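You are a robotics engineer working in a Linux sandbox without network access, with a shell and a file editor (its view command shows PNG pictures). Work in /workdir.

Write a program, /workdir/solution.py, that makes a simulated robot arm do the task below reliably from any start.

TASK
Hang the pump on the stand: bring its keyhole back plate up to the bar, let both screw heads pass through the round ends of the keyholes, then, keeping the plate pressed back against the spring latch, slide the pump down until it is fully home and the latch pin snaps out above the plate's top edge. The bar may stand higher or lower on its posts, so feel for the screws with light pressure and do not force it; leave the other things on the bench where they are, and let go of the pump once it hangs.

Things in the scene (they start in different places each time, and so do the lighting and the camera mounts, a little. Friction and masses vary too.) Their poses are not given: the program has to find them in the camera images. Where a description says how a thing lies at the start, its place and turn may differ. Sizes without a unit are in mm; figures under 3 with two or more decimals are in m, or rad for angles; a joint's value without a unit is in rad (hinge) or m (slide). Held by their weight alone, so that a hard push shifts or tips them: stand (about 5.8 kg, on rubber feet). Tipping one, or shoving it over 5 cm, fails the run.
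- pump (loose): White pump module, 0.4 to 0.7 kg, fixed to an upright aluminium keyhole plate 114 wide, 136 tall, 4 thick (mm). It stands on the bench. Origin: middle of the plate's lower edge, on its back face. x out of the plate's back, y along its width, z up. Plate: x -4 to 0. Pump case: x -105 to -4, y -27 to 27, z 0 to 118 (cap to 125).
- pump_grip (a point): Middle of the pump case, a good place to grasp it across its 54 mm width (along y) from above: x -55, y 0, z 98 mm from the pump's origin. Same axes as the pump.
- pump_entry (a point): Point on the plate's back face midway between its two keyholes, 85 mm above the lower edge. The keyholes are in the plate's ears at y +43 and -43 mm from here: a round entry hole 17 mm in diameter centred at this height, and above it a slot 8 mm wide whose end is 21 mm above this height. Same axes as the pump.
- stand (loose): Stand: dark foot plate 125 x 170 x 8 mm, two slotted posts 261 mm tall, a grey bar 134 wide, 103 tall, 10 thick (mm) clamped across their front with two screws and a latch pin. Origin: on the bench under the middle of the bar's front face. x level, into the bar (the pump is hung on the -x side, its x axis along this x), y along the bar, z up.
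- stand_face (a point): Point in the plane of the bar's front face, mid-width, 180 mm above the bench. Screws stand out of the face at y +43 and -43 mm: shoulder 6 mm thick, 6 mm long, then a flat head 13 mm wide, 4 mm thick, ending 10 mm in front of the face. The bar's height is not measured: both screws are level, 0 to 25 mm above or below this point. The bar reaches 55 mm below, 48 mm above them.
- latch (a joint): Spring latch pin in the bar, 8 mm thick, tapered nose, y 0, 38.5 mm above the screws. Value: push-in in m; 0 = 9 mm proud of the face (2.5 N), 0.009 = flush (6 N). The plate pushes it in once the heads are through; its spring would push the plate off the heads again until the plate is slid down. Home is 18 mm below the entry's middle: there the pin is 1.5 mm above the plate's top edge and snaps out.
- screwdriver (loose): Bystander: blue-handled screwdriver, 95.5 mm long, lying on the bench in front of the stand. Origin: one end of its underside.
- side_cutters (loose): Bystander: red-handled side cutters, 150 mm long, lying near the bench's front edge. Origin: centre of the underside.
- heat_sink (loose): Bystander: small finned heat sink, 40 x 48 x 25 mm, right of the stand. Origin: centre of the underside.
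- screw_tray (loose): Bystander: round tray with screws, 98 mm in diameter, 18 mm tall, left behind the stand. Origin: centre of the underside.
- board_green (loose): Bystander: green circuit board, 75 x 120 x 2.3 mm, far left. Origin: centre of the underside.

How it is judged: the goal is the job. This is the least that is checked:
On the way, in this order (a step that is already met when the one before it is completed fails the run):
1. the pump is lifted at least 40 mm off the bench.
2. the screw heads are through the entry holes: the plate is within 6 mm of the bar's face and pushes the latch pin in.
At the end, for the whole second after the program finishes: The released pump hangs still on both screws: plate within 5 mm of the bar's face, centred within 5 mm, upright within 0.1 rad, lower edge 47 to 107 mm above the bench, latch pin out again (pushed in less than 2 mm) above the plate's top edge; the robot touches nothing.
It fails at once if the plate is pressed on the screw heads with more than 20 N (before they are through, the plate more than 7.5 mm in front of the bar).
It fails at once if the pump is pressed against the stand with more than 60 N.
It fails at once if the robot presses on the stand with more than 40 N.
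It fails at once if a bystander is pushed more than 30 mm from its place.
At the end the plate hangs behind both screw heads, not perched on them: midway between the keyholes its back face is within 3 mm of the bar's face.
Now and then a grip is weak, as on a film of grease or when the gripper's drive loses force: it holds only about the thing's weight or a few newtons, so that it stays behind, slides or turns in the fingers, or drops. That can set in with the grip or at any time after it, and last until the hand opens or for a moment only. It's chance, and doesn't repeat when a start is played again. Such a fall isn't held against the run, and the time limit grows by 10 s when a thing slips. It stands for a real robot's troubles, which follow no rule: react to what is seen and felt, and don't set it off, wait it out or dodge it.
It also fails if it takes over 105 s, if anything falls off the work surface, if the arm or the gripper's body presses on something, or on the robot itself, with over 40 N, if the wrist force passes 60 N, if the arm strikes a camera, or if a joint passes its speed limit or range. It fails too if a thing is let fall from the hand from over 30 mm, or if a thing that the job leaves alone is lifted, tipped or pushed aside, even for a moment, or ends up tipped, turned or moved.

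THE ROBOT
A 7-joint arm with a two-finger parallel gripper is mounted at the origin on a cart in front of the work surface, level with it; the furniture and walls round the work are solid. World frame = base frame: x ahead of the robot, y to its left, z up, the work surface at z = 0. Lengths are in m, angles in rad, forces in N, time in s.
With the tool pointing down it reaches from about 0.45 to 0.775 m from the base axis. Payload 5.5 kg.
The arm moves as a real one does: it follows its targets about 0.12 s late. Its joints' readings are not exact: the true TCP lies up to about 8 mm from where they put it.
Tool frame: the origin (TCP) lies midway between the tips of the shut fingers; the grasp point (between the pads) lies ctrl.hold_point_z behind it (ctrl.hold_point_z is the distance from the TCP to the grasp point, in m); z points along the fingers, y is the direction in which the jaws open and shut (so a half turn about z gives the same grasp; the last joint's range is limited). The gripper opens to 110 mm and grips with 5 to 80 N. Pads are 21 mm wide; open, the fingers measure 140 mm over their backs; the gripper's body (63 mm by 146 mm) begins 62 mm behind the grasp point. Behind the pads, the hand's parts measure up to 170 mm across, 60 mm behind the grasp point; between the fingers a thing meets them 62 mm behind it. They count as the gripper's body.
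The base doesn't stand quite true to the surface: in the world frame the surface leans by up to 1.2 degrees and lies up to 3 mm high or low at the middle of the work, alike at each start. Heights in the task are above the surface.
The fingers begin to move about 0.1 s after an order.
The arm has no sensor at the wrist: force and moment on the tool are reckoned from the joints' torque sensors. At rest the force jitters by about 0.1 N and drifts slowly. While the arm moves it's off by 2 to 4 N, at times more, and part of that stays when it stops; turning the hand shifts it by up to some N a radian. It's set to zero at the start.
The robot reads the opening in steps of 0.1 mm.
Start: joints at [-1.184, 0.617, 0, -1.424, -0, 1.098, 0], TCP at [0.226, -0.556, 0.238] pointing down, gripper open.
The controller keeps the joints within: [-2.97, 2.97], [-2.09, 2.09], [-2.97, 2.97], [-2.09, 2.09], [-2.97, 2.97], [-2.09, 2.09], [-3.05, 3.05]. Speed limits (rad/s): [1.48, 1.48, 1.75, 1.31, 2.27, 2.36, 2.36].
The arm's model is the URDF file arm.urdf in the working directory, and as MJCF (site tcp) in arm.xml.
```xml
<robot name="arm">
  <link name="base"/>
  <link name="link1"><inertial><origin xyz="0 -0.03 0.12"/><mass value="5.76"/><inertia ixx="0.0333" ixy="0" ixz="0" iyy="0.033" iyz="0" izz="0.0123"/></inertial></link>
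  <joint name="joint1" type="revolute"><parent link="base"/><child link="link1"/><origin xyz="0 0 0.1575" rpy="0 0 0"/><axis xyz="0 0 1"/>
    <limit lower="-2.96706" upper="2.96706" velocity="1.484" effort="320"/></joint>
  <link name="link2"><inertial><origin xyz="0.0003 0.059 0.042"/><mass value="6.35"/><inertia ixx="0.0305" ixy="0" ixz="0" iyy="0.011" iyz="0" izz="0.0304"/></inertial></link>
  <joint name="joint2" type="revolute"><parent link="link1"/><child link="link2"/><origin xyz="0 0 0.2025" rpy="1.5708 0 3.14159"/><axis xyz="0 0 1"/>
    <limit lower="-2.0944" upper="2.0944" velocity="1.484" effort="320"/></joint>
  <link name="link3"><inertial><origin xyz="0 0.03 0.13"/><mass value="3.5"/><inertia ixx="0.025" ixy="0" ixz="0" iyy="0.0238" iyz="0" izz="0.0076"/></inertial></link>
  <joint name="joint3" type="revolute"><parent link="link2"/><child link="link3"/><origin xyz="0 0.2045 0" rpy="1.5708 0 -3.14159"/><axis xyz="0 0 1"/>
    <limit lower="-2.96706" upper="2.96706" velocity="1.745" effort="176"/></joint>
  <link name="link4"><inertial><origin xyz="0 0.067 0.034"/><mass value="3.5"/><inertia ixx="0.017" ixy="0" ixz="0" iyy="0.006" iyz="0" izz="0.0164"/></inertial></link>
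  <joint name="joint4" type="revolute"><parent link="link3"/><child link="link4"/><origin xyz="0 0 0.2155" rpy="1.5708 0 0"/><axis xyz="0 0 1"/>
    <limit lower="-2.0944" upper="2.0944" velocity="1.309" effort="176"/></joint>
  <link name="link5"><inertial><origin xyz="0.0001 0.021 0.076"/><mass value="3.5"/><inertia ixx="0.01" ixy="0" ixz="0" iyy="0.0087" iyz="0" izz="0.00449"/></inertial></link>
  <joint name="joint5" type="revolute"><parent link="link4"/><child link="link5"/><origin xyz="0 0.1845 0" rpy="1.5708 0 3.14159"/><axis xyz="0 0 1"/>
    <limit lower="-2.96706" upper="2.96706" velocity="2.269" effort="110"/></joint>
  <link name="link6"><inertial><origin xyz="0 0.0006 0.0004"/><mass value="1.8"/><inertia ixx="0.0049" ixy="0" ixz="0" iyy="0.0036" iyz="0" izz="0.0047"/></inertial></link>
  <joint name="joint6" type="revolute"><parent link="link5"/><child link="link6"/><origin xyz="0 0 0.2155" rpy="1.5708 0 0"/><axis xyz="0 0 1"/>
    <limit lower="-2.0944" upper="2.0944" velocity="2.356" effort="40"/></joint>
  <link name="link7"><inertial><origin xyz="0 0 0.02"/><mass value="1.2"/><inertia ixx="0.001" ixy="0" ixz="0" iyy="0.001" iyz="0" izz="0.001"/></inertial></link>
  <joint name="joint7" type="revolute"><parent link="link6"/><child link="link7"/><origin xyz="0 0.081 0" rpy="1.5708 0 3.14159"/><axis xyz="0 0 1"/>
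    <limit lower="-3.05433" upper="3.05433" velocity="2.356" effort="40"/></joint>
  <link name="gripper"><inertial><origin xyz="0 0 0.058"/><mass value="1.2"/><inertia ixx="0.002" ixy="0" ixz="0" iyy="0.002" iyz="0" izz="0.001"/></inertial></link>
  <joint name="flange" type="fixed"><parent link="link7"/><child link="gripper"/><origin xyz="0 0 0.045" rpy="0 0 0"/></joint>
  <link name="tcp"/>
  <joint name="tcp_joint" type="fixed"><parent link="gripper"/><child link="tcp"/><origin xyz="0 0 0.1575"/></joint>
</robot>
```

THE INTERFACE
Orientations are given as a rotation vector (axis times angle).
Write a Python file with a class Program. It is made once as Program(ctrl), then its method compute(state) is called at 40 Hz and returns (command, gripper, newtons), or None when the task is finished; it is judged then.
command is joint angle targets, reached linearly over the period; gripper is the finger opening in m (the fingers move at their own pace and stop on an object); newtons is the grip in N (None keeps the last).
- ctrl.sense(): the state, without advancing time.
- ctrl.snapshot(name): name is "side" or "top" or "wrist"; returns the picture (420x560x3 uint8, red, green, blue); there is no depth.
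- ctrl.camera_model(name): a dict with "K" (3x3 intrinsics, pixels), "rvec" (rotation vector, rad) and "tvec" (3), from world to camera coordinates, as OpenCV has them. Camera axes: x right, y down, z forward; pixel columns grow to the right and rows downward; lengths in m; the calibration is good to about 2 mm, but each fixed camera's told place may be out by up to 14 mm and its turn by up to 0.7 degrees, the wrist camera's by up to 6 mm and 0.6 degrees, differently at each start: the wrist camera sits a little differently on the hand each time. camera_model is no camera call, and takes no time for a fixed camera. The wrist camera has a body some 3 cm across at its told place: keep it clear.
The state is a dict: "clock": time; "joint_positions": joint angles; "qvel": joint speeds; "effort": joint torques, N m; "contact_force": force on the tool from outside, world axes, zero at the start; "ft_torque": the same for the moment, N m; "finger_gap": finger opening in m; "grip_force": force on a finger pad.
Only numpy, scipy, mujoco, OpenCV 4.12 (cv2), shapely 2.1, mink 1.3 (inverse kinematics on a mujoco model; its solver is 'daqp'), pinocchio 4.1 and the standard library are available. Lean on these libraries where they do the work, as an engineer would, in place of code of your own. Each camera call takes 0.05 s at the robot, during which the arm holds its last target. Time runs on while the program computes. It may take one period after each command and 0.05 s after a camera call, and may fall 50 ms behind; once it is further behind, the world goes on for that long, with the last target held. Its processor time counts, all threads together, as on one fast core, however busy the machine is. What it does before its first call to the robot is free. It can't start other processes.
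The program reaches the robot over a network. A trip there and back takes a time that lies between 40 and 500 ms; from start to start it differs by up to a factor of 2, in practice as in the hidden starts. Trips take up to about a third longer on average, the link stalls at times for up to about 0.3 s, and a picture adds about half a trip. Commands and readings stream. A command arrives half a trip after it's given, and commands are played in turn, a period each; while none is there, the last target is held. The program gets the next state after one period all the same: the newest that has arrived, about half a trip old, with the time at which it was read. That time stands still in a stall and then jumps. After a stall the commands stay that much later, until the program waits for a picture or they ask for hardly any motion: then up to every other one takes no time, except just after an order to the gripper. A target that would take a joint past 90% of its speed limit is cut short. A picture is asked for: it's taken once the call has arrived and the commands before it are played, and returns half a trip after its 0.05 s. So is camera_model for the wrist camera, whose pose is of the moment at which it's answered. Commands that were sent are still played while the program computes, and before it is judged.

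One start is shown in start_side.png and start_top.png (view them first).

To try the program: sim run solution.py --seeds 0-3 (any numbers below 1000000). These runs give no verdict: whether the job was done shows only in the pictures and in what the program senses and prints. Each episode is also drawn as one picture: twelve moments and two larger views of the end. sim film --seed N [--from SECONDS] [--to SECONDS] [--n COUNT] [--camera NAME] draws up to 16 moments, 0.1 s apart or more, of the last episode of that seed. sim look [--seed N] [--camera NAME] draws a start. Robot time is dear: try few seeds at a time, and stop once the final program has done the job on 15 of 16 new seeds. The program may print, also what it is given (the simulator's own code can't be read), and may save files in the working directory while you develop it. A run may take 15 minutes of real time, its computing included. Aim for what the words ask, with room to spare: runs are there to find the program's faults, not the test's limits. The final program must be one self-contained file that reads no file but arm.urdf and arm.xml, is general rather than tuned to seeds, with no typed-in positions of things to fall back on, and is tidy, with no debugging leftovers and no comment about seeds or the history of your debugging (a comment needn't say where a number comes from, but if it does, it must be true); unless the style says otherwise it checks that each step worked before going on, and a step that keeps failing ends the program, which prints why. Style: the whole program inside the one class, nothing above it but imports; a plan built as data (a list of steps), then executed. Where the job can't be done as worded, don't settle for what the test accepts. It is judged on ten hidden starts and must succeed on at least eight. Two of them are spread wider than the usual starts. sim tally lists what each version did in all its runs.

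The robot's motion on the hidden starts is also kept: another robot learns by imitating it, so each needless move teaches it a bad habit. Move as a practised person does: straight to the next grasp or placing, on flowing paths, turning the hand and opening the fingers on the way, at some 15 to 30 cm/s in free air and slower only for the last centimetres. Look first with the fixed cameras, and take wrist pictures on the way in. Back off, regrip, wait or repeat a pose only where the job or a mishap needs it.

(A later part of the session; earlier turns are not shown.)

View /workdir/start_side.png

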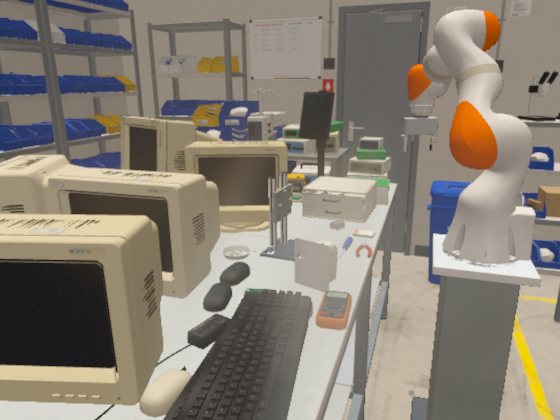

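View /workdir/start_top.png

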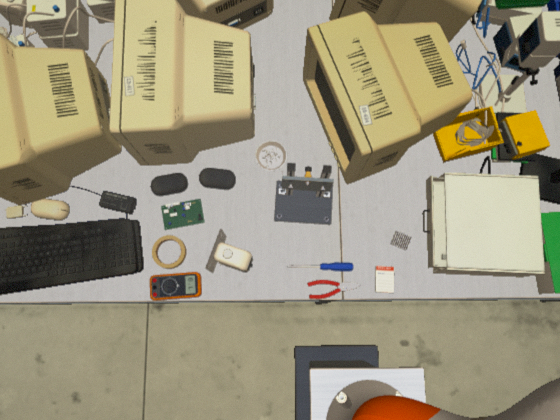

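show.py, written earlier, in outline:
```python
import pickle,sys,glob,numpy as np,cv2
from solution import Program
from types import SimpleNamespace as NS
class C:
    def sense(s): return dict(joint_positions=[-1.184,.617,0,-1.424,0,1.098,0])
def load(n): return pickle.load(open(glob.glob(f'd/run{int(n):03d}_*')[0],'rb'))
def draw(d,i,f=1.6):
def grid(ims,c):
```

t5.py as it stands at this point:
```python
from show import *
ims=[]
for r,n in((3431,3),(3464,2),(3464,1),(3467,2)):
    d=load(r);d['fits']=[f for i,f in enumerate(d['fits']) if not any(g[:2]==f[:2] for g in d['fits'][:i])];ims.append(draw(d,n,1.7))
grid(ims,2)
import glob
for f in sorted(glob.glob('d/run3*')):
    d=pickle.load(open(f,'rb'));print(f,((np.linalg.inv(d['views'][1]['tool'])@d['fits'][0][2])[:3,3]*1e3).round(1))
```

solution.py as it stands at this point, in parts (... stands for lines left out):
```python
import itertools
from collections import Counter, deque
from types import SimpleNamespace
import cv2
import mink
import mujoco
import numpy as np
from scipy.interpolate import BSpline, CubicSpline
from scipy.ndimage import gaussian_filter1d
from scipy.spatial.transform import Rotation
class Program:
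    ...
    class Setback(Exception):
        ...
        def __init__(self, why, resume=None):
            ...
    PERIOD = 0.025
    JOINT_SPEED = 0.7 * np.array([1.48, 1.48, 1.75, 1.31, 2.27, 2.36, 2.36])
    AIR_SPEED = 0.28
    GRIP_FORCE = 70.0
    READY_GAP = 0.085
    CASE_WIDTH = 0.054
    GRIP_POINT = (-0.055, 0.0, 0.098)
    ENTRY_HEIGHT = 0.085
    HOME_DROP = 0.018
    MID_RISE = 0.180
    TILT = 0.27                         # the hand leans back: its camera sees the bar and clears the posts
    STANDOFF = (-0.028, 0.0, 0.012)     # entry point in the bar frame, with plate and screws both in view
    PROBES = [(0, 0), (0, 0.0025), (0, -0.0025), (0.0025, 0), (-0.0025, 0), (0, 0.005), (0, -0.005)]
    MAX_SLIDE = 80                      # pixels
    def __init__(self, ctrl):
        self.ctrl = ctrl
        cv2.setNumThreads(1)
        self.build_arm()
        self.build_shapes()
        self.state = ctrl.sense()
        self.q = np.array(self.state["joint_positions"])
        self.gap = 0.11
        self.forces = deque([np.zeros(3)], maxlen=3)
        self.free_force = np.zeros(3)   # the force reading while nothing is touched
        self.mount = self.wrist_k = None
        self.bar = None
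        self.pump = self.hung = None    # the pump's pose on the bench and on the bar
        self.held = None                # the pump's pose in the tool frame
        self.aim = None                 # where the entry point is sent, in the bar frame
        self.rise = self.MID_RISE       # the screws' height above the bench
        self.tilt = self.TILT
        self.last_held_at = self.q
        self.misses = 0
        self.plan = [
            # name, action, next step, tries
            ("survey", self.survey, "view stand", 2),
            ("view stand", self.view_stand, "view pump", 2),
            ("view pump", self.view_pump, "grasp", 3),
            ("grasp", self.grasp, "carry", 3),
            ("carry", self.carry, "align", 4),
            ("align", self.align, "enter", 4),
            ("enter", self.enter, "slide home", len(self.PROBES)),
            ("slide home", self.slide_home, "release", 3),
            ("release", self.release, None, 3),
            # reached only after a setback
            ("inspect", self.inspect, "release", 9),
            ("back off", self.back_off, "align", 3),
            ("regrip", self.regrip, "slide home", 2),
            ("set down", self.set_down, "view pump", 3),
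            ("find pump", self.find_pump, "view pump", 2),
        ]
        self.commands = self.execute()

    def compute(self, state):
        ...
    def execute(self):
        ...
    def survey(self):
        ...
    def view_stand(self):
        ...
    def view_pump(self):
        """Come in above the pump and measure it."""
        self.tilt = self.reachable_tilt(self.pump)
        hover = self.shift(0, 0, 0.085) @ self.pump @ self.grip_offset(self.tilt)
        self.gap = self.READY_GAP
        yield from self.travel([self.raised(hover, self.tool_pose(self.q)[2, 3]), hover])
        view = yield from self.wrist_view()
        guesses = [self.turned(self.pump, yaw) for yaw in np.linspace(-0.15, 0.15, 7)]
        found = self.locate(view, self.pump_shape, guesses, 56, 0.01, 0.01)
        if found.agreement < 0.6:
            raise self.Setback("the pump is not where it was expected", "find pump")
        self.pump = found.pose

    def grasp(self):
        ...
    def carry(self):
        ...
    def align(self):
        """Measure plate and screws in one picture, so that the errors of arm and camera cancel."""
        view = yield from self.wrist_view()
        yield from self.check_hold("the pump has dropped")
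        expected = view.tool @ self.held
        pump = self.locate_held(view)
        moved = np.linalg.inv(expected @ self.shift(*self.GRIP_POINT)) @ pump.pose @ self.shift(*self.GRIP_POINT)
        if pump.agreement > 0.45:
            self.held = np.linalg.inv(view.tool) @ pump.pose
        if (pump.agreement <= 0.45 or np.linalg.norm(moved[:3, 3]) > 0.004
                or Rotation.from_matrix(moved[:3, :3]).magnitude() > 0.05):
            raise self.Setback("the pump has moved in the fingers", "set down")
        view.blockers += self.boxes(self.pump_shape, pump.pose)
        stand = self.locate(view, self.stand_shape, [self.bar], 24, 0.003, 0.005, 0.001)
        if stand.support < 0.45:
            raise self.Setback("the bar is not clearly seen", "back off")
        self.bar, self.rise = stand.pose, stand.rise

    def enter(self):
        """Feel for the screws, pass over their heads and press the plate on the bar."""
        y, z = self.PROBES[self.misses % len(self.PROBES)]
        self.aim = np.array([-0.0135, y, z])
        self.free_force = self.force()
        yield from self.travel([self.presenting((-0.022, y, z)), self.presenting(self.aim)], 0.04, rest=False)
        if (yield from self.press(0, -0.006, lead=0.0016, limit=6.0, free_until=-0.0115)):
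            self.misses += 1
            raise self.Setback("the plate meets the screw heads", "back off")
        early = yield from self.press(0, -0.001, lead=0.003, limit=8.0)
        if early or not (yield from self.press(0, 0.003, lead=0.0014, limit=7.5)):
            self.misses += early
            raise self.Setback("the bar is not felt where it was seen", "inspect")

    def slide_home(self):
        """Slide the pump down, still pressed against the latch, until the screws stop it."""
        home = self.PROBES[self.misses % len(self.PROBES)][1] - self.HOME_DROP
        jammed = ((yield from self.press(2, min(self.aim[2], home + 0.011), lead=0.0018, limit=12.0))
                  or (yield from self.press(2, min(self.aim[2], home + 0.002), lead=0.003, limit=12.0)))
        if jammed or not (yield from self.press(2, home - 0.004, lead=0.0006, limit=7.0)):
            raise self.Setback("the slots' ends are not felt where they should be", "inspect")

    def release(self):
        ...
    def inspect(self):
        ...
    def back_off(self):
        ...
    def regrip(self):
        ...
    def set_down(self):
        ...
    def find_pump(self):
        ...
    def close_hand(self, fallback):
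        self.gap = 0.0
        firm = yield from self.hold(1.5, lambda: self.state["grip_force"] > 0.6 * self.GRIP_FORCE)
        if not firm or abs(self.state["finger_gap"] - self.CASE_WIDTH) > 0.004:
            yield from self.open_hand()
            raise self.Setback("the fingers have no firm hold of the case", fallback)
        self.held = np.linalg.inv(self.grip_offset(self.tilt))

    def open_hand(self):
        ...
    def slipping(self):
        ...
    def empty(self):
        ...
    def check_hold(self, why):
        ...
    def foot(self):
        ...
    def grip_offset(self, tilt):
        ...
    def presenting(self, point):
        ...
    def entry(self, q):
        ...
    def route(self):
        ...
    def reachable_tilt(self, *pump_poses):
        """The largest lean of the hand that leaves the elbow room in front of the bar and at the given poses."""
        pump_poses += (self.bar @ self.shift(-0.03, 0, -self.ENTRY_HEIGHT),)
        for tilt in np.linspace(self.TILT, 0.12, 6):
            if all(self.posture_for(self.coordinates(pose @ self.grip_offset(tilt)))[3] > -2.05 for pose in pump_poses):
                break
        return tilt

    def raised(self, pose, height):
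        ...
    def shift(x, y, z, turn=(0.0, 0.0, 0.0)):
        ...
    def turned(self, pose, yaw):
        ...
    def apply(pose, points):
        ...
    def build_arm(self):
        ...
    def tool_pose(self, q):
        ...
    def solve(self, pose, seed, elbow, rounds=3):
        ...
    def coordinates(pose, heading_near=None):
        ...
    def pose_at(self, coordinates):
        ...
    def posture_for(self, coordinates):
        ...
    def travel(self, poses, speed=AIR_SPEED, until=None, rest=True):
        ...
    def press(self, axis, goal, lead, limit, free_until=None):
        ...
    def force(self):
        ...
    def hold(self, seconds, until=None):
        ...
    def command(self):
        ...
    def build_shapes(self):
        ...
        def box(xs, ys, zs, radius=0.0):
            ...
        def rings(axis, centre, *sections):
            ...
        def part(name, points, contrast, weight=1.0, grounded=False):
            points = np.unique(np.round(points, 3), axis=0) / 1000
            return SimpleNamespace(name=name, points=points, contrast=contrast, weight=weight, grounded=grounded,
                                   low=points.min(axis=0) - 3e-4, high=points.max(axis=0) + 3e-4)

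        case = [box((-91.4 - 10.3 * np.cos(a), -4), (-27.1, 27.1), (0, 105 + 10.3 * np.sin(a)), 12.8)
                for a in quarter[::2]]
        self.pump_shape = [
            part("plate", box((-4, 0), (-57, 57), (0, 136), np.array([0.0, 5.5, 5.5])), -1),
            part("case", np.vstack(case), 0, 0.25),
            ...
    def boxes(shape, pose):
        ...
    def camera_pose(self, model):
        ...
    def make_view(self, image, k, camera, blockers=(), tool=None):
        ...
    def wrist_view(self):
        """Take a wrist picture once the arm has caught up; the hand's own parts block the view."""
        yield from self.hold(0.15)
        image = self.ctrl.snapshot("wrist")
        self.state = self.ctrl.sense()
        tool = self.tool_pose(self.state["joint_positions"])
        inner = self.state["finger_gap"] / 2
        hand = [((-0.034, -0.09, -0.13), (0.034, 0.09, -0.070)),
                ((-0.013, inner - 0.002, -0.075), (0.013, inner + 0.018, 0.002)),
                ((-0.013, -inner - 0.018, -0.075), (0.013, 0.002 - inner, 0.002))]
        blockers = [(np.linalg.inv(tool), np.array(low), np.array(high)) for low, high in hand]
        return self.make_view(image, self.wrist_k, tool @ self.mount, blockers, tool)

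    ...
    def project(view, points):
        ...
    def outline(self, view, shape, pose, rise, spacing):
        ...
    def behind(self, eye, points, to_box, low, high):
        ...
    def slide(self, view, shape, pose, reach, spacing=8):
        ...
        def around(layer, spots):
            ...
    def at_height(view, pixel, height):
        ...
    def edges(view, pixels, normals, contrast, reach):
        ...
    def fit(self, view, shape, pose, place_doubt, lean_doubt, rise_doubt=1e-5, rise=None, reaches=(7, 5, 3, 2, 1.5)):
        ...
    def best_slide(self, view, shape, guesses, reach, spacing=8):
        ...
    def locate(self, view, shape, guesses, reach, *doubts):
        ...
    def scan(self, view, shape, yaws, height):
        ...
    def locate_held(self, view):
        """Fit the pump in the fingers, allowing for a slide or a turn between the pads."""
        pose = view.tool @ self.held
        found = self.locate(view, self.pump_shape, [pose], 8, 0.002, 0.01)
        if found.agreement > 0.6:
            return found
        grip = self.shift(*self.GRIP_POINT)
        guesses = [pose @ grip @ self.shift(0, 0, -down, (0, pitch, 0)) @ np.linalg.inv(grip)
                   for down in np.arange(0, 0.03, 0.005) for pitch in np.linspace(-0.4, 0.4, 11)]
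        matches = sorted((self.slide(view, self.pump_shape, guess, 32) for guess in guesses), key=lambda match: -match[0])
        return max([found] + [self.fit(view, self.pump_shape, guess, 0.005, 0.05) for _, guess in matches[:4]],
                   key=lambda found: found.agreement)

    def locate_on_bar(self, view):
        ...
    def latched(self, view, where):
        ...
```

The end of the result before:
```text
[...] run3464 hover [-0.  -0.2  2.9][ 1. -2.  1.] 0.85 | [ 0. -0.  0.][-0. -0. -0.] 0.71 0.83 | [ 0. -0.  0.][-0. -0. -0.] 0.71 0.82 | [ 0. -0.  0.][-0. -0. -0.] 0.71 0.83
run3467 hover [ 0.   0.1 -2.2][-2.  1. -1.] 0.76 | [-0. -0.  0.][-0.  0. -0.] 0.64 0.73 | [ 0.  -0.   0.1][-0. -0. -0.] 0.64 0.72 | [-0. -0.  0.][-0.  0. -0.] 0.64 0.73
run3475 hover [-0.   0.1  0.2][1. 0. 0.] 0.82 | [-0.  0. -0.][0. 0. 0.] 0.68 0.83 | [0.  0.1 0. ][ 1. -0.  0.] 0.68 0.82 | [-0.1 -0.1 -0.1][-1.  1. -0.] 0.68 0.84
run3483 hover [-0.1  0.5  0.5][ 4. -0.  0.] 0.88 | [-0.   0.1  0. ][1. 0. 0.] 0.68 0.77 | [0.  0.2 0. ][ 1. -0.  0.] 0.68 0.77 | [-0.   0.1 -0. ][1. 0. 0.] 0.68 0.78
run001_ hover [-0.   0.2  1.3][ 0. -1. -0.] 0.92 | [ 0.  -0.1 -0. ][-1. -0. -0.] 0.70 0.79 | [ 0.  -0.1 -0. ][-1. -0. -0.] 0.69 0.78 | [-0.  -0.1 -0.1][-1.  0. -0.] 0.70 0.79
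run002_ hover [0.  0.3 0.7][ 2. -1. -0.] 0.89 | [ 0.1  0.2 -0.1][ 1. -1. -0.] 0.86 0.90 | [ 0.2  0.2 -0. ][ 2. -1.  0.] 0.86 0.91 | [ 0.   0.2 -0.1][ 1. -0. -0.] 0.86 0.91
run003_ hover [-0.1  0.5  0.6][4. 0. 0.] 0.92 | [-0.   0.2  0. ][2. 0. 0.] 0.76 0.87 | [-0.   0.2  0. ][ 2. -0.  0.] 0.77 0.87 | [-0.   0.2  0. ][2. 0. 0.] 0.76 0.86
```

```bash
cd /workdir; export OMP_NUM_THREADS=1 OPENBLAS_NUM_THREADS=1; python - <<'E'
exec(open('ed.py').read())
rep("((-0.034, -0.09, -0.13), (0.034, 0.09, -0.070))","((-0.033, -0.09, -0.13), (0.033, 0.09, -0.087))")
rep("np.vstack(case), 0, 0.25)","np.vstack(case), 0, 0.15)")
rep("guesses, 56, 0.01, 0.01)","guesses, 56, (0.01, 0.01, 0.004), 0.02)")
a=s.index("        expected = view.tool @ self.held");b=s.index("        view.blockers += self.boxes")
s=s[:a]+'''        pump = self.locate_held(view)
        if pump.agreement < 0.5:
            raise self.Setback("the pump is not seen in the fingers as it should be", "set down")
        self.held = np.linalg.inv(view.tool) @ pump.pose
        grip = self.shift(*self.GRIP_POINT)
        moved = np.linalg.inv(grip) @ self.grip_offset(self.tilt) @ self.held @ grip
        if (self.weak_grip or np.linalg.norm(moved[:3, 3]) > 0.007 or Rotation.from_matrix(moved[:3, :3]).magnitude() > 0.08
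                or not self.reachable(self.presenting((-0.0135, 0, 0)))):
            raise self.Setback("the pump has moved in the fingers", "set down")
'''+s[b:]
rep('''            self.misses += early
''','''            self.misses += early
            self.weak_grip = not early
''')
rep('''            raise self.Setback("the slots' ends''','''            self.weak_grip = not jammed
            raise self.Setback("the slots' ends''')
rep('''        self.held = np.linalg.inv(self.grip_offset(self.tilt))
''','''        self.held, self.weak_grip = np.linalg.inv(self.grip_offset(self.tilt)), False
''')
rep("        self.misses = 0\n","        self.weak_grip = False\n        self.misses = 0\n")
rep('''            if all(self.posture_for(self.coordinates(pose @ self.grip_offset(tilt)))[3] > -2.05 for pose in pump_poses):
                break
        return tilt
''','''            if all(self.reachable(pose @ self.grip_offset(tilt)) for pose in pump_poses):
                break
        return tilt

    def reachable(self, pose):
        return self.posture_for(self.coordinates(pose))[3] > self.model.jnt_range[3, 0] + 0.005
''')
rep('''        found = self.locate(view, self.pump_shape, [pose], 8, 0.002, 0.01)
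        if found.agreement > 0.6:''','''        found = self.locate(view, self.pump_shape, [pose], 12, 0.003, 0.03)
        found = self.fit(view, self.pump_shape, found.pose, 0.003, 0.03)
        if found.agreement > 0.65:''')
save()
E
cat > inj.py <<'E'
    fired=False;count=0;over=False
    def command(s):
        q,g,f=Base.command(s);kind,stage,n=INJ
        if s.stage==stage and not s.fired:
            s.count+=1
            if s.count>=n: s.fired=True;s.count=0;print('   INJECT',kind,round(s.state['clock'],2))
        if s.fired and not s.over:
            s.count+=1
            if g>0: s.over=True
            elif kind=='weak': f=1.
            elif s.count<kind: g=.058
        return q,g,f
E
mk(){ (cat solution.py devtail.py inj.py; echo "INJ=$2") > $1.py; }; mk i1 "('weak','carry',1)"; mk i2 "(20,'carry',1)"; mk i3 "(10,'carry',50)"; mk i4 "(10,'enter',20)"
for k in 1 2 3 4; do sim run i$k.py --seeds $((12+k)) | grep -v '^    \[.*\(survey\|view stand\)$'; done
```

```text
seed 13: ran (35.94 s, 1.75 s of it while the program computed)
  peaks (forces smoothed over 0.04 s; joint_speed as a share of its limit): {'wrist_N': 25.51, 'joint_speed': 0.49}
  printed:
    d/run3632_.pk
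    [5.03] view pump
       2 plate [517.5 383.4  -4.7] [-52.   4. -30.] 180.6 0.99 0.92 plate1.00 case0.95 cap0.82
    [7.34] grasp
    [8.85] carry
       INJECT weak 8.85
    [10.74] align
       3 plate [-2.1 -0.7  0.1] [-10.  -4.   2.] 180.6 0.05 0.23 plate0.01 case0.63 cap0.04
       3 plate [-3.  -1.1  0.3] [-18.   4.   1.] 180.6 0.06 0.21 plate0.01 case0.58 cap0.04
       3 plate [-45.2   5.  -24.6] [ 25. 443.  69.] 180.6 0.31 0.36 plate0.29 case0.52 cap0.25
       3 plate [-38.9   5.8 -19.2] [ -9. 424.  61.] 180.6 0.13 0.14 plate0.13 case0.07 cap0.21
       3 plate [-42.8  -4.7 -36. ] [-22. 428. -14.] 180.6 0.12 0.45 plate0.06 case0.63 cap0.68
       3 plate [-45.2   1.6 -28.7] [-15. 426.  18.] 180.6 0.15 0.32 plate0.10 case0.72 cap0.13
    align: the pump is not seen in the fingers as it should be; next: set down
    [11.17] set down
       felt 2 aim [-114.7  210.8  -77.3] at [-114.5  210.9  -75.7] [ 1.  -2.2  4.4]
    [14.99] view pump
       4 plate [488.2 383.3  -4.3] [-123.    4.  -29.] 180.6 0.99 0.97 plate0.99 case0.99 cap0.93
    [16.18] grasp
    [17.75] carry
    [19.73] align
       5 plate [ 0.3 -0.2  0.4] [ 1. -0. -2.] 180.6 0.69 0.81 plate0.68 case0.81 cap0.95
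       5 plate [ 0.3 -0.3  0.4] [ 1. -0. -2.] 180.6 0.69 0.81 plate0.68 case0.81 cap0.95
       5 bar [605.5 164.2 180.5] [-130.    9.  -29.] 180.9 0.76 0.45 bar0.72 crease0.96 pin0.40 foot0.97 head0.48 shoulder1.00
    [20.11] enter
       felt 0 aim [-7.7  0.   0. ] at [-9.  -0.1 -0.5] [-6.3  0.3  1. ]
    enter: the plate meets the screw heads; next: back off
    [22.86] back off
    [24.60] align
       6 plate [-3.3  0.4 -3.4] [-5. 32.  8.] 180.9 0.68 0.8 plate0.66 case0.82 cap0.92
       6 plate [-3.3  0.5 -3.4] [-5. 32.  9.] 180.9 0.68 0.8 plate0.66 case0.83 cap0.92
       6 bar [605.4 164.5 180.5] [-130.    8.  -30.] 181.0 0.76 0.45 bar0.72 crease0.97 pin0.31 foot0.95 head0.52 shoulder1.00
    [25.02] enter
       felt 0 aim [1.7 0.  2.5] at [ 0.4 -0.2  1.9] [-7.8 -0.5  0.9]
    [30.00] slide home
       felt 2 aim [  1.7   0.  -18.6] at [  0.6  -0.2 -18.3] [-13.4  -1.7   7.1]
    [32.90] release
       7 case [602.3 161.2  74.1] [-132.   10.  -29.] 181.0 0.85 0.84 case0.85 cap0.82
       latched True [ -1.6  -0.7 -21.7] (np.float32(154.18362), np.float32(49.327103), np.float32(49.503082))
    the pump hangs on both screws, latched
    end 34.3 tilt 0.27
seed 13 drawn, picture: /workdir/pics/film_17_13.png
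1 run
seed 14: ran (26.09 s, 1.41 s of it while the program computed)
  peaks (forces smoothed over 0.04 s; joint_speed as a share of its limit): {'wrist_N': 25.74, 'joint_speed': 0.7}
  printed:
    d/run3656_.pk
    [4.14] view pump
       2 plate [562.4 351.2  -3.6] [1648.   19.   21.] 166.3 0.85 0.85 plate0.84 case0.90 cap0.81
    [6.98] grasp
    [8.53] carry
       INJECT 20 8.53
    carry: the pump stayed behind; next: view pump
    [9.50] view pump
       3 plate [561.5 351.2  -3.5] [1645.   20.   23.] 166.3 0.85 0.84 plate0.84 case0.92 cap0.77
    [10.82] grasp
    [12.34] carry
    [15.12] align
       4 plate [-0.1 -0.1 -0.1] [-3.  2.  1.] 166.3 0.56 0.66 plate0.56 case0.43 cap0.99
       4 plate [-0.1 -0.1 -0.1] [-3.  2.  1.] 166.3 0.56 0.66 plate0.56 case0.43 cap0.99
       4 bar [603.5 -56.9 170. ] [169.  19. -11.] 166.4 0.65 0.42 bar0.57 crease0.96 pin0.31 foot0.97 head0.39 shoulder1.00
    [15.53] enter
       felt 0 aim [1.4 0.  0. ] at [ 0.1  0.1 -0.6] [-7.7  0.1  1.2]
    [20.31] slide home
       felt 2 aim [  1.4   0.  -18.5] at [  0.5   0.1 -18.1] [-12.5   0.8   8.2]
    [23.02] release
       5 case [598.5 -59.   64.1] [163.  22. -10.] 166.4 0.76 0.8 case0.72 cap0.88
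       5 case [598.8 -59.8  62.2] [153.  21. -10.] 166.4 0.8 0.82 case0.79 cap0.86
       latched True [ -2.5  -1.2 -23.2] (np.float32(141.83063), np.float32(54.948246), np.float32(53.89414))
    the pump hangs on both screws, latched
    end 24.4 tilt 0.27
seed 14 drawn, picture: /workdir/pics/film_18_14.png
1 run
seed 15: ran (30.06 s, 1.16 s of it while the program computed)
  peaks (forces smoothed over 0.04 s; joint_speed as a share of its limit): {'wrist_N': 24.1, 'joint_speed': 0.7}
  printed:
    d/run3676_.pk
    [4.22] view pump
       2 plate [491.9 401.9  -4.3] [2625.    6.   32.] 173.7 0.98 0.88 plate1.00 case0.90 cap0.75
    [7.38] grasp
    [8.88] carry
       INJECT 10 10.11
    carry: the pump is slipping out; next: find pump
    [10.83] find pump
       3 plate [491.2 351.9  -6.8] [-1643.   -71.   -34.] 173.7 0.28 0.35 plate0.19 case0.80 cap0.07
       3 plate [491.9 351.6  -5.5] [-1630.   -73.   -35.] 173.7 0.28 0.35 plate0.19 case0.81 cap0.04
       3 plate [499.6 456.9  -4.6] [1497.   27.   29.] 173.7 0.75 0.7 plate0.76 case0.69 cap0.66
       3 plate [499.6 456.9  -4.8] [1497.   27.   30.] 173.7 0.75 0.7 plate0.77 case0.67 cap0.66
       3 plate [499.7 456.9  -4.4] [1496.   27.   29.] 173.7 0.74 0.71 plate0.76 case0.68 cap0.69
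       3 plate [491.  455.9  -5.3] [1678.   21.   21.] 173.7 0.15 0.27 plate0.11 case0.36 cap0.34
    [12.91] view pump
       4 plate [501.  457.3  -5.8] [1494.   32.   23.] 173.7 0.67 0.79 plate0.64 case0.79 cap0.93
    [14.82] grasp
    [16.41] carry
    [19.31] align
       5 plate [ 0.9 -0.6 -0.5] [-1.  3. -5.] 173.7 0.66 0.77 plate0.65 case0.73 cap0.92
       5 plate [ 0.9 -0.6 -0.5] [-1.  3. -5.] 173.7 0.66 0.77 plate0.65 case0.72 cap0.92
       5 bar [558.2  54.8 175.6] [-240.   18.  -23.] 174.0 0.78 0.49 bar0.75 crease0.96 pin0.50 foot0.94 head0.71 shoulder1.00
    [19.68] enter
       felt 0 aim [1.3 0.  0. ] at [ 0.1 -0.1 -0.5] [-7.5  1.5  0.3]
    [24.33] slide home
       felt 2 aim [  1.3   0.  -18.4] at [  0.6  -0.2 -18. ] [-11.8   1.2   8.2]
    [26.98] release
       6 case [553.4  53.3  69.7] [-238.   20.  -23.] 174.0 0.73 0.74 case0.72 cap0.76
       6 case [553.3  53.2  69.4] [-240.   20.  -23.] 174.0 0.71 0.72 case0.71 cap0.72
       latched True [ -1.7  -0.5 -20.9] (np.float32(154.61067), np.float32(37.59802), np.float32(38.79261))
    the pump hangs on both screws, latched
    end 28.4 tilt 0.27
seed 15 drawn, picture: /workdir/pics/film_19_15.png
1 run
seed 16: ran (22.13 s, 2.12 s of it while the program computed)
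  peaks (forces smoothed over 0.04 s; joint_speed as a share of its limit): {'wrist_N': 7.53, 'joint_speed': 0.7}
  printed:
    d/run3698_.pk
    [4.88] view pump
       2 plate [478.9 320.5  -1.9] [-2108.   -30.     0.] 187.6 0.99 0.91 plate1.00 case0.94 cap0.80
    [7.80] grasp
    [9.38] carry
    [11.77] align
       3 plate [-0.6  0.3  0.3] [0. 2. 4.] 187.6 0.68 0.81 plate0.67 case0.83 cap0.94
       3 plate [-0.6  0.3  0.3] [0. 2. 4.] 187.6 0.68 0.8 plate0.67 case0.81 cap0.92
       3 bar [524.2 158.  187.8] [-86.  16. -27.] 187.8 0.75 0.44 bar0.71 crease0.96 pin0.34 foot0.87 head0.52 shoulder1.00
    [12.18] enter
       INJECT 10 12.73
    enter: the bar is not felt where it was seen; next: inspect
    [16.70] inspect
    inspect: the pump has dropped; next: find pump
    [17.19] find pump
       5 plate [474.1 154.5  -1.7] [-87. -22. -31.] 187.8 0.5 0.25 plate0.55 case0.17 cap0.04
       5 plate [434.9  86.1   3.5] [-1578.   -60.    -3.] 187.8 0.42 0.27 plate0.47 case0.19 cap0.15
       5 plate [ 4.250e+02  1.788e+02 -2.000e-01] [1741.   37.   32.] 187.8 0.13 0.17 plate0.09 case0.31 cap0.11
       5 plate [428.7 180.8  -2.5] [1645.   -6.   16.] 187.8 0.11 0.2 plate0.08 case0.37 cap0.15
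       5 plate [441.   82.1   3.5] [-1415.   -32.   -27.] 187.8 0.14 0.13 plate0.12 case0.26 cap0.00
       5 plate [430.2 243.9  -1.1] [1483.   16.   13.] 187.8 0.14 0.13 plate0.10 case0.27 cap0.00
    find pump: no upright pump is in sight; next: find pump
    [19.13] find pump
       6 plate [473.2 152.6  -1.7] [-87. -16. -50.] 187.8 0.48 0.22 plate0.53 case0.08 cap0.04
       6 plate [431.7  87.3   2.6] [-1584.   -49.   -27.] 187.8 0.42 0.27 plate0.47 case0.20 cap0.15
       6 plate [ 4.259e+02  1.801e+02 -3.000e-01] [1729.   23.   26.] 187.8 0.13 0.18 plate0.09 case0.35 cap0.11
       6 plate [430.3 243.7  -1.5] [1488.   23.   11.] 187.8 0.16 0.13 plate0.12 case0.27 cap0.00
       6 plate [441.   81.8   3. ] [-1409.   -36.   -29.] 187.8 0.12 0.12 plate0.09 case0.26 cap0.00
       6 plate [4.285e+02 1.805e+02 2.000e-01] [1660.    4.   24.] 187.8 0.11 0.19 plate0.08 case0.33 cap0.15
    find pump: no upright pump is in sight; giving up
    end 20.2 tilt 0.27
seed 16 drawn, picture: /workdir/pics/film_20_16.png
1 run
```

```bash
cd /workdir; cat > t5.py <<'E'
from show import *
ims=[]
for r,n,k in((3632,3,0),(3632,6,1),(3676,3,0),(3698,4,0),(3698,5,0),(3656,4,1)):
    d=load(r);d['fits']=[f for i,f in enumerate(d['fits']) if k and not any(g[:2]==f[:2] for g in d['fits'][:i])];ims.append(draw(d,n,1.5))
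grid(ims,2)
E
python t5.py; python show.py 3632 t 8.8 15.5 10;python show.py 3632 t 19.5 25 8
```

View /workdir/v.png

```text
carry  9.02 -114.5  211.2  -91.9 | -114.5  211.3  -94.9 |   1.9  -1.5   2.2 |  0.02  0.40 -0.18 | 53.7 5
carry  9.27 -112.5  209.0  -52.8 | -114.7  211.0  -92.4 |   2.2  -1.0  -6.6 |  0.10  0.74 -0.20 | 53.7 5
carry  9.53  -98.0  196.6   -0.9 | -112.7  209.0  -56.1 |   0.8  -1.0  -5.8 |  0.14  0.85 -0.20 | 53.6 5
carry  9.77  -65.8  155.4   12.3 |  -99.6  198.1   -6.2 |   0.3   0.4  -2.7 |  0.22  0.66 -0.14 | 53.6 5
carry  10.02  -50.7   97.5   12.1 |  -69.0  160.1   11.5 |   2.3   0.1  -4.4 |  0.19  0.49 -0.15 | 53.6 5
carry  10.27  -39.3   39.2   12.0 |  -51.9  103.2   11.8 |   1.4   0.1  -5.6 |  0.10  0.69 -0.01 | 53.6 5
carry  10.52  -28.9    2.6   12.0 |  -40.5   45.0   11.8 |   1.3  -1.6  -5.3 |  0.07  0.70 -0.17 | 53.6 5
align  10.78  -28.0    0.0   12.0 |  -29.6    4.8   11.8 |   2.3  -2.0  -6.0 | -0.06  0.74 -0.08 | 53.6 5
set do 11.54  -28.3    0.7   12.0 |  -28.2   -0.1   11.8 |   2.0   0.4  -5.6 |  0.09  0.73  0.03 | 53.6 5
set do 11.79  -34.4   19.6   12.0 |  -28.5    0.8   11.8 |   2.3  -0.9  -5.5 |  0.04  0.69 -0.05 | 53.6 5
set do 12.04  -44.2   57.5   12.0 |  -34.4   19.1   11.8 |   2.7  -2.0  -6.2 |  0.06  0.80 -0.18 | 53.6 5
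set do 12.29  -51.0   96.9   12.0 |  -43.9   56.2   11.8 |   1.2  -0.8  -4.8 |  0.12  0.59 -0.14 | 53.6 5
set do 12.54  -58.2  136.3   12.2 |  -50.8   95.5   11.8 |   0.9  -0.9  -5.2 |  0.11  0.63 -0.14 | 53.6 5
set do 12.80  -74.3  173.1   12.6 |  -58.1  134.9   11.9 |   1.3  -1.4  -4.4 |  0.13  0.46 -0.25 | 53.6 5
set do 13.05 -100.0  198.1    3.0 |  -74.1  171.5   12.3 |   1.9  -0.4  -3.6 |  0.14  0.39 -0.13 | 53.6 5
set do 13.29 -112.1  207.8  -31.5 |  -98.1  196.4    3.3 |   1.2  -0.8  -2.5 |  0.17  0.51 -0.22 | 53.6 5
set do 13.51 -114.5  210.5  -66.6 | -110.5  206.4  -24.3 |   1.3  -0.9  -4.0 |  0.13  0.59 -0.19 | 53.6 5
set do 13.79 -114.7  210.8  -74.9 | -114.3  209.5  -53.8 |   1.2  -0.2  -5.5 |  0.07  0.60 -0.06 | 53.6 5
set do 14.05 -114.7  210.8  -75.0 | -114.8  210.4  -69.9 |   0.6  -0.7  -5.6 |  0.07  0.55 -0.13 | 53.6 5
set do 14.29 -114.7  210.8  -75.0 | -114.7  210.9  -74.8 |   1.6  -0.6   3.2 |  0.03  0.19 -0.16 | 53.6 5
set do 14.53 -114.7  210.8  -76.7 | -114.7  210.9  -74.8 |   1.1  -0.7   3.4 |  0.01  0.23 -0.11 | 53.6 5
set do 14.79 -114.7  210.8  -77.3 | -114.5  210.9  -76.2 |   2.2  -4.9   9.7 | -0.57  0.08 -0.37 | 53.6 5
view p 15.05 -114.7  210.8  -77.1 | -114.7  210.8  -77.2 |   1.3  -1.8  -0.5 |  0.14  0.48 -0.27 | 79.8 0
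view p 15.29 -114.6  210.5  -58.1 | -114.7  210.7  -77.0 |   1.6  -1.5  -0.8 |  0.13  0.48 -0.24 | 84.9 0
carry  19.66  -28.0    0.0   12.0 |  -36.7   29.6   11.8 |   1.9  -1.9  -5.3 | -0.00  0.79 -0.11 | 53.1 70
align  19.85  -28.0    0.0   12.0 |  -29.5    4.5   11.8 |   1.4  -2.5  -3.8 | -0.05  0.50 -0.15 | 53.1 70
enter  20.35  -27.4   -0.2   11.1 |  -27.9   -0.3   11.3 |   1.2  -0.8  -4.3 |  0.11  0.61 -0.13 | 53.1 70
enter  20.55  -24.9   -0.1    7.2 |  -27.8   -0.3   11.1 |   1.1  -0.9  -4.2 |  0.12  0.63 -0.14 | 53.1 70
enter  20.76  -19.4   -0.0    2.2 |  -26.0   -0.2    8.3 |   1.3  -2.0  -4.1 |  0.17  0.65 -0.30 | 53.1 70
enter  20.95  -14.4   -0.0    0.2 |  -21.6   -0.2    3.5 |   1.2  -1.5  -4.6 |  0.15  0.66 -0.22 | 53.1 70
enter  21.15  -13.5   -0.0    0.0 |  -16.0   -0.1    0.4 |   1.4  -1.3  -4.9 |  0.14  0.63 -0.20 | 53.0 70
enter  21.35  -12.5   -0.0    0.0 |  -13.8   -0.1   -0.2 |   1.2  -0.9  -4.5 |  0.13  0.62 -0.15 | 53.0 70
enter  21.51  -11.9   -0.0    0.0 |  -13.4   -0.1   -0.3 |   1.1  -0.9  -4.3 |  0.12  0.63 -0.14 | 53.0 70
enter  21.51  -11.8   -0.0    0.0 |  -13.4   -0.1   -0.3 |   1.1  -0.9  -4.3 |  0.12  0.63 -0.14 | 53.0 70
enter  21.94  -10.8   -0.0    0.0 |  -12.3   -0.1   -0.3 |   1.0  -0.9  -4.3 |  0.13  0.61 -0.15 | 53.0 70
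enter  22.14  -10.3   -0.0    0.0 |  -11.7   -0.1   -0.3 |   1.5  -0.9  -4.2 |  0.13  0.60 -0.15 | 53.0 70
enter  22.34   -9.4   -0.0    0.0 |  -10.8   -0.1   -0.3 |   1.5  -0.8  -4.0 |  0.13  0.58 -0.12 | 53.0 70
enter  22.55   -8.6   -0.0    0.0 |   -9.9   -0.1   -0.3 |   1.6  -0.8  -3.9 |  0.12  0.56 -0.13 | 53.0 70
enter  22.75   -7.9   -0.0    0.0 |   -9.3   -0.1   -0.4 |  -2.9  -0.7  -3.7 |  0.20  1.37 -0.02 | 53.0 70
back o 22.93   -9.5    0.0    0.0 |   -8.9   -0.1   -0.6 |  -7.6  -0.7  -2.4 |  0.31  2.13  0.01 | 53.0 70
back o 23.07  -10.7   -0.0   -0.0 |   -8.8   -0.1   -0.6 |  -8.0  -0.5  -2.3 |  0.34  2.21  0.00 | 53.0 70
back o 23.35  -12.0    0.0    0.0 |  -10.3   -0.1   -0.3 |   2.0  -0.5  -4.4 |  0.12  0.64 -0.08 | 53.0 70
back o 23.55  -12.8    0.0    0.0 |  -11.1   -0.1   -0.3 |   1.8  -0.5  -4.1 |  0.11  0.61 -0.10 | 53.0 70
back o 23.71  -13.2    0.0    0.0 |  -12.2   -0.1   -0.3 |   1.8  -0.8  -4.3 |  0.14  0.66 -0.13 | 53.0 70
back o 23.95  -17.1    0.0    1.1 |  -13.1   -0.1   -0.3 |   1.4  -0.9  -4.4 |  0.14  0.64 -0.16 | 53.0 70
back o 24.15  -24.3    0.0    6.0 |  -13.6   -0.1   -0.2 |   1.6  -0.9  -4.9 |  0.12  0.67 -0.15 | 53.0 70
back o 24.34  -27.7    0.0   11.2 |  -17.4   -0.2    0.8 |   1.9  -1.1  -5.4 |  0.15  0.73 -0.19 | 53.0 70
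back o 24.55  -28.0    0.0   12.0 |  -24.2   -0.1    5.9 |   1.8  -1.3  -4.7 |  0.15  0.73 -0.20 | 53.0 70
enter  24.75  -28.6   -0.5    8.1 |  -28.2   -0.6    6.8 |   1.2  -1.0  -5.4 |  0.16  0.82 -0.16 | 53.0 70
```

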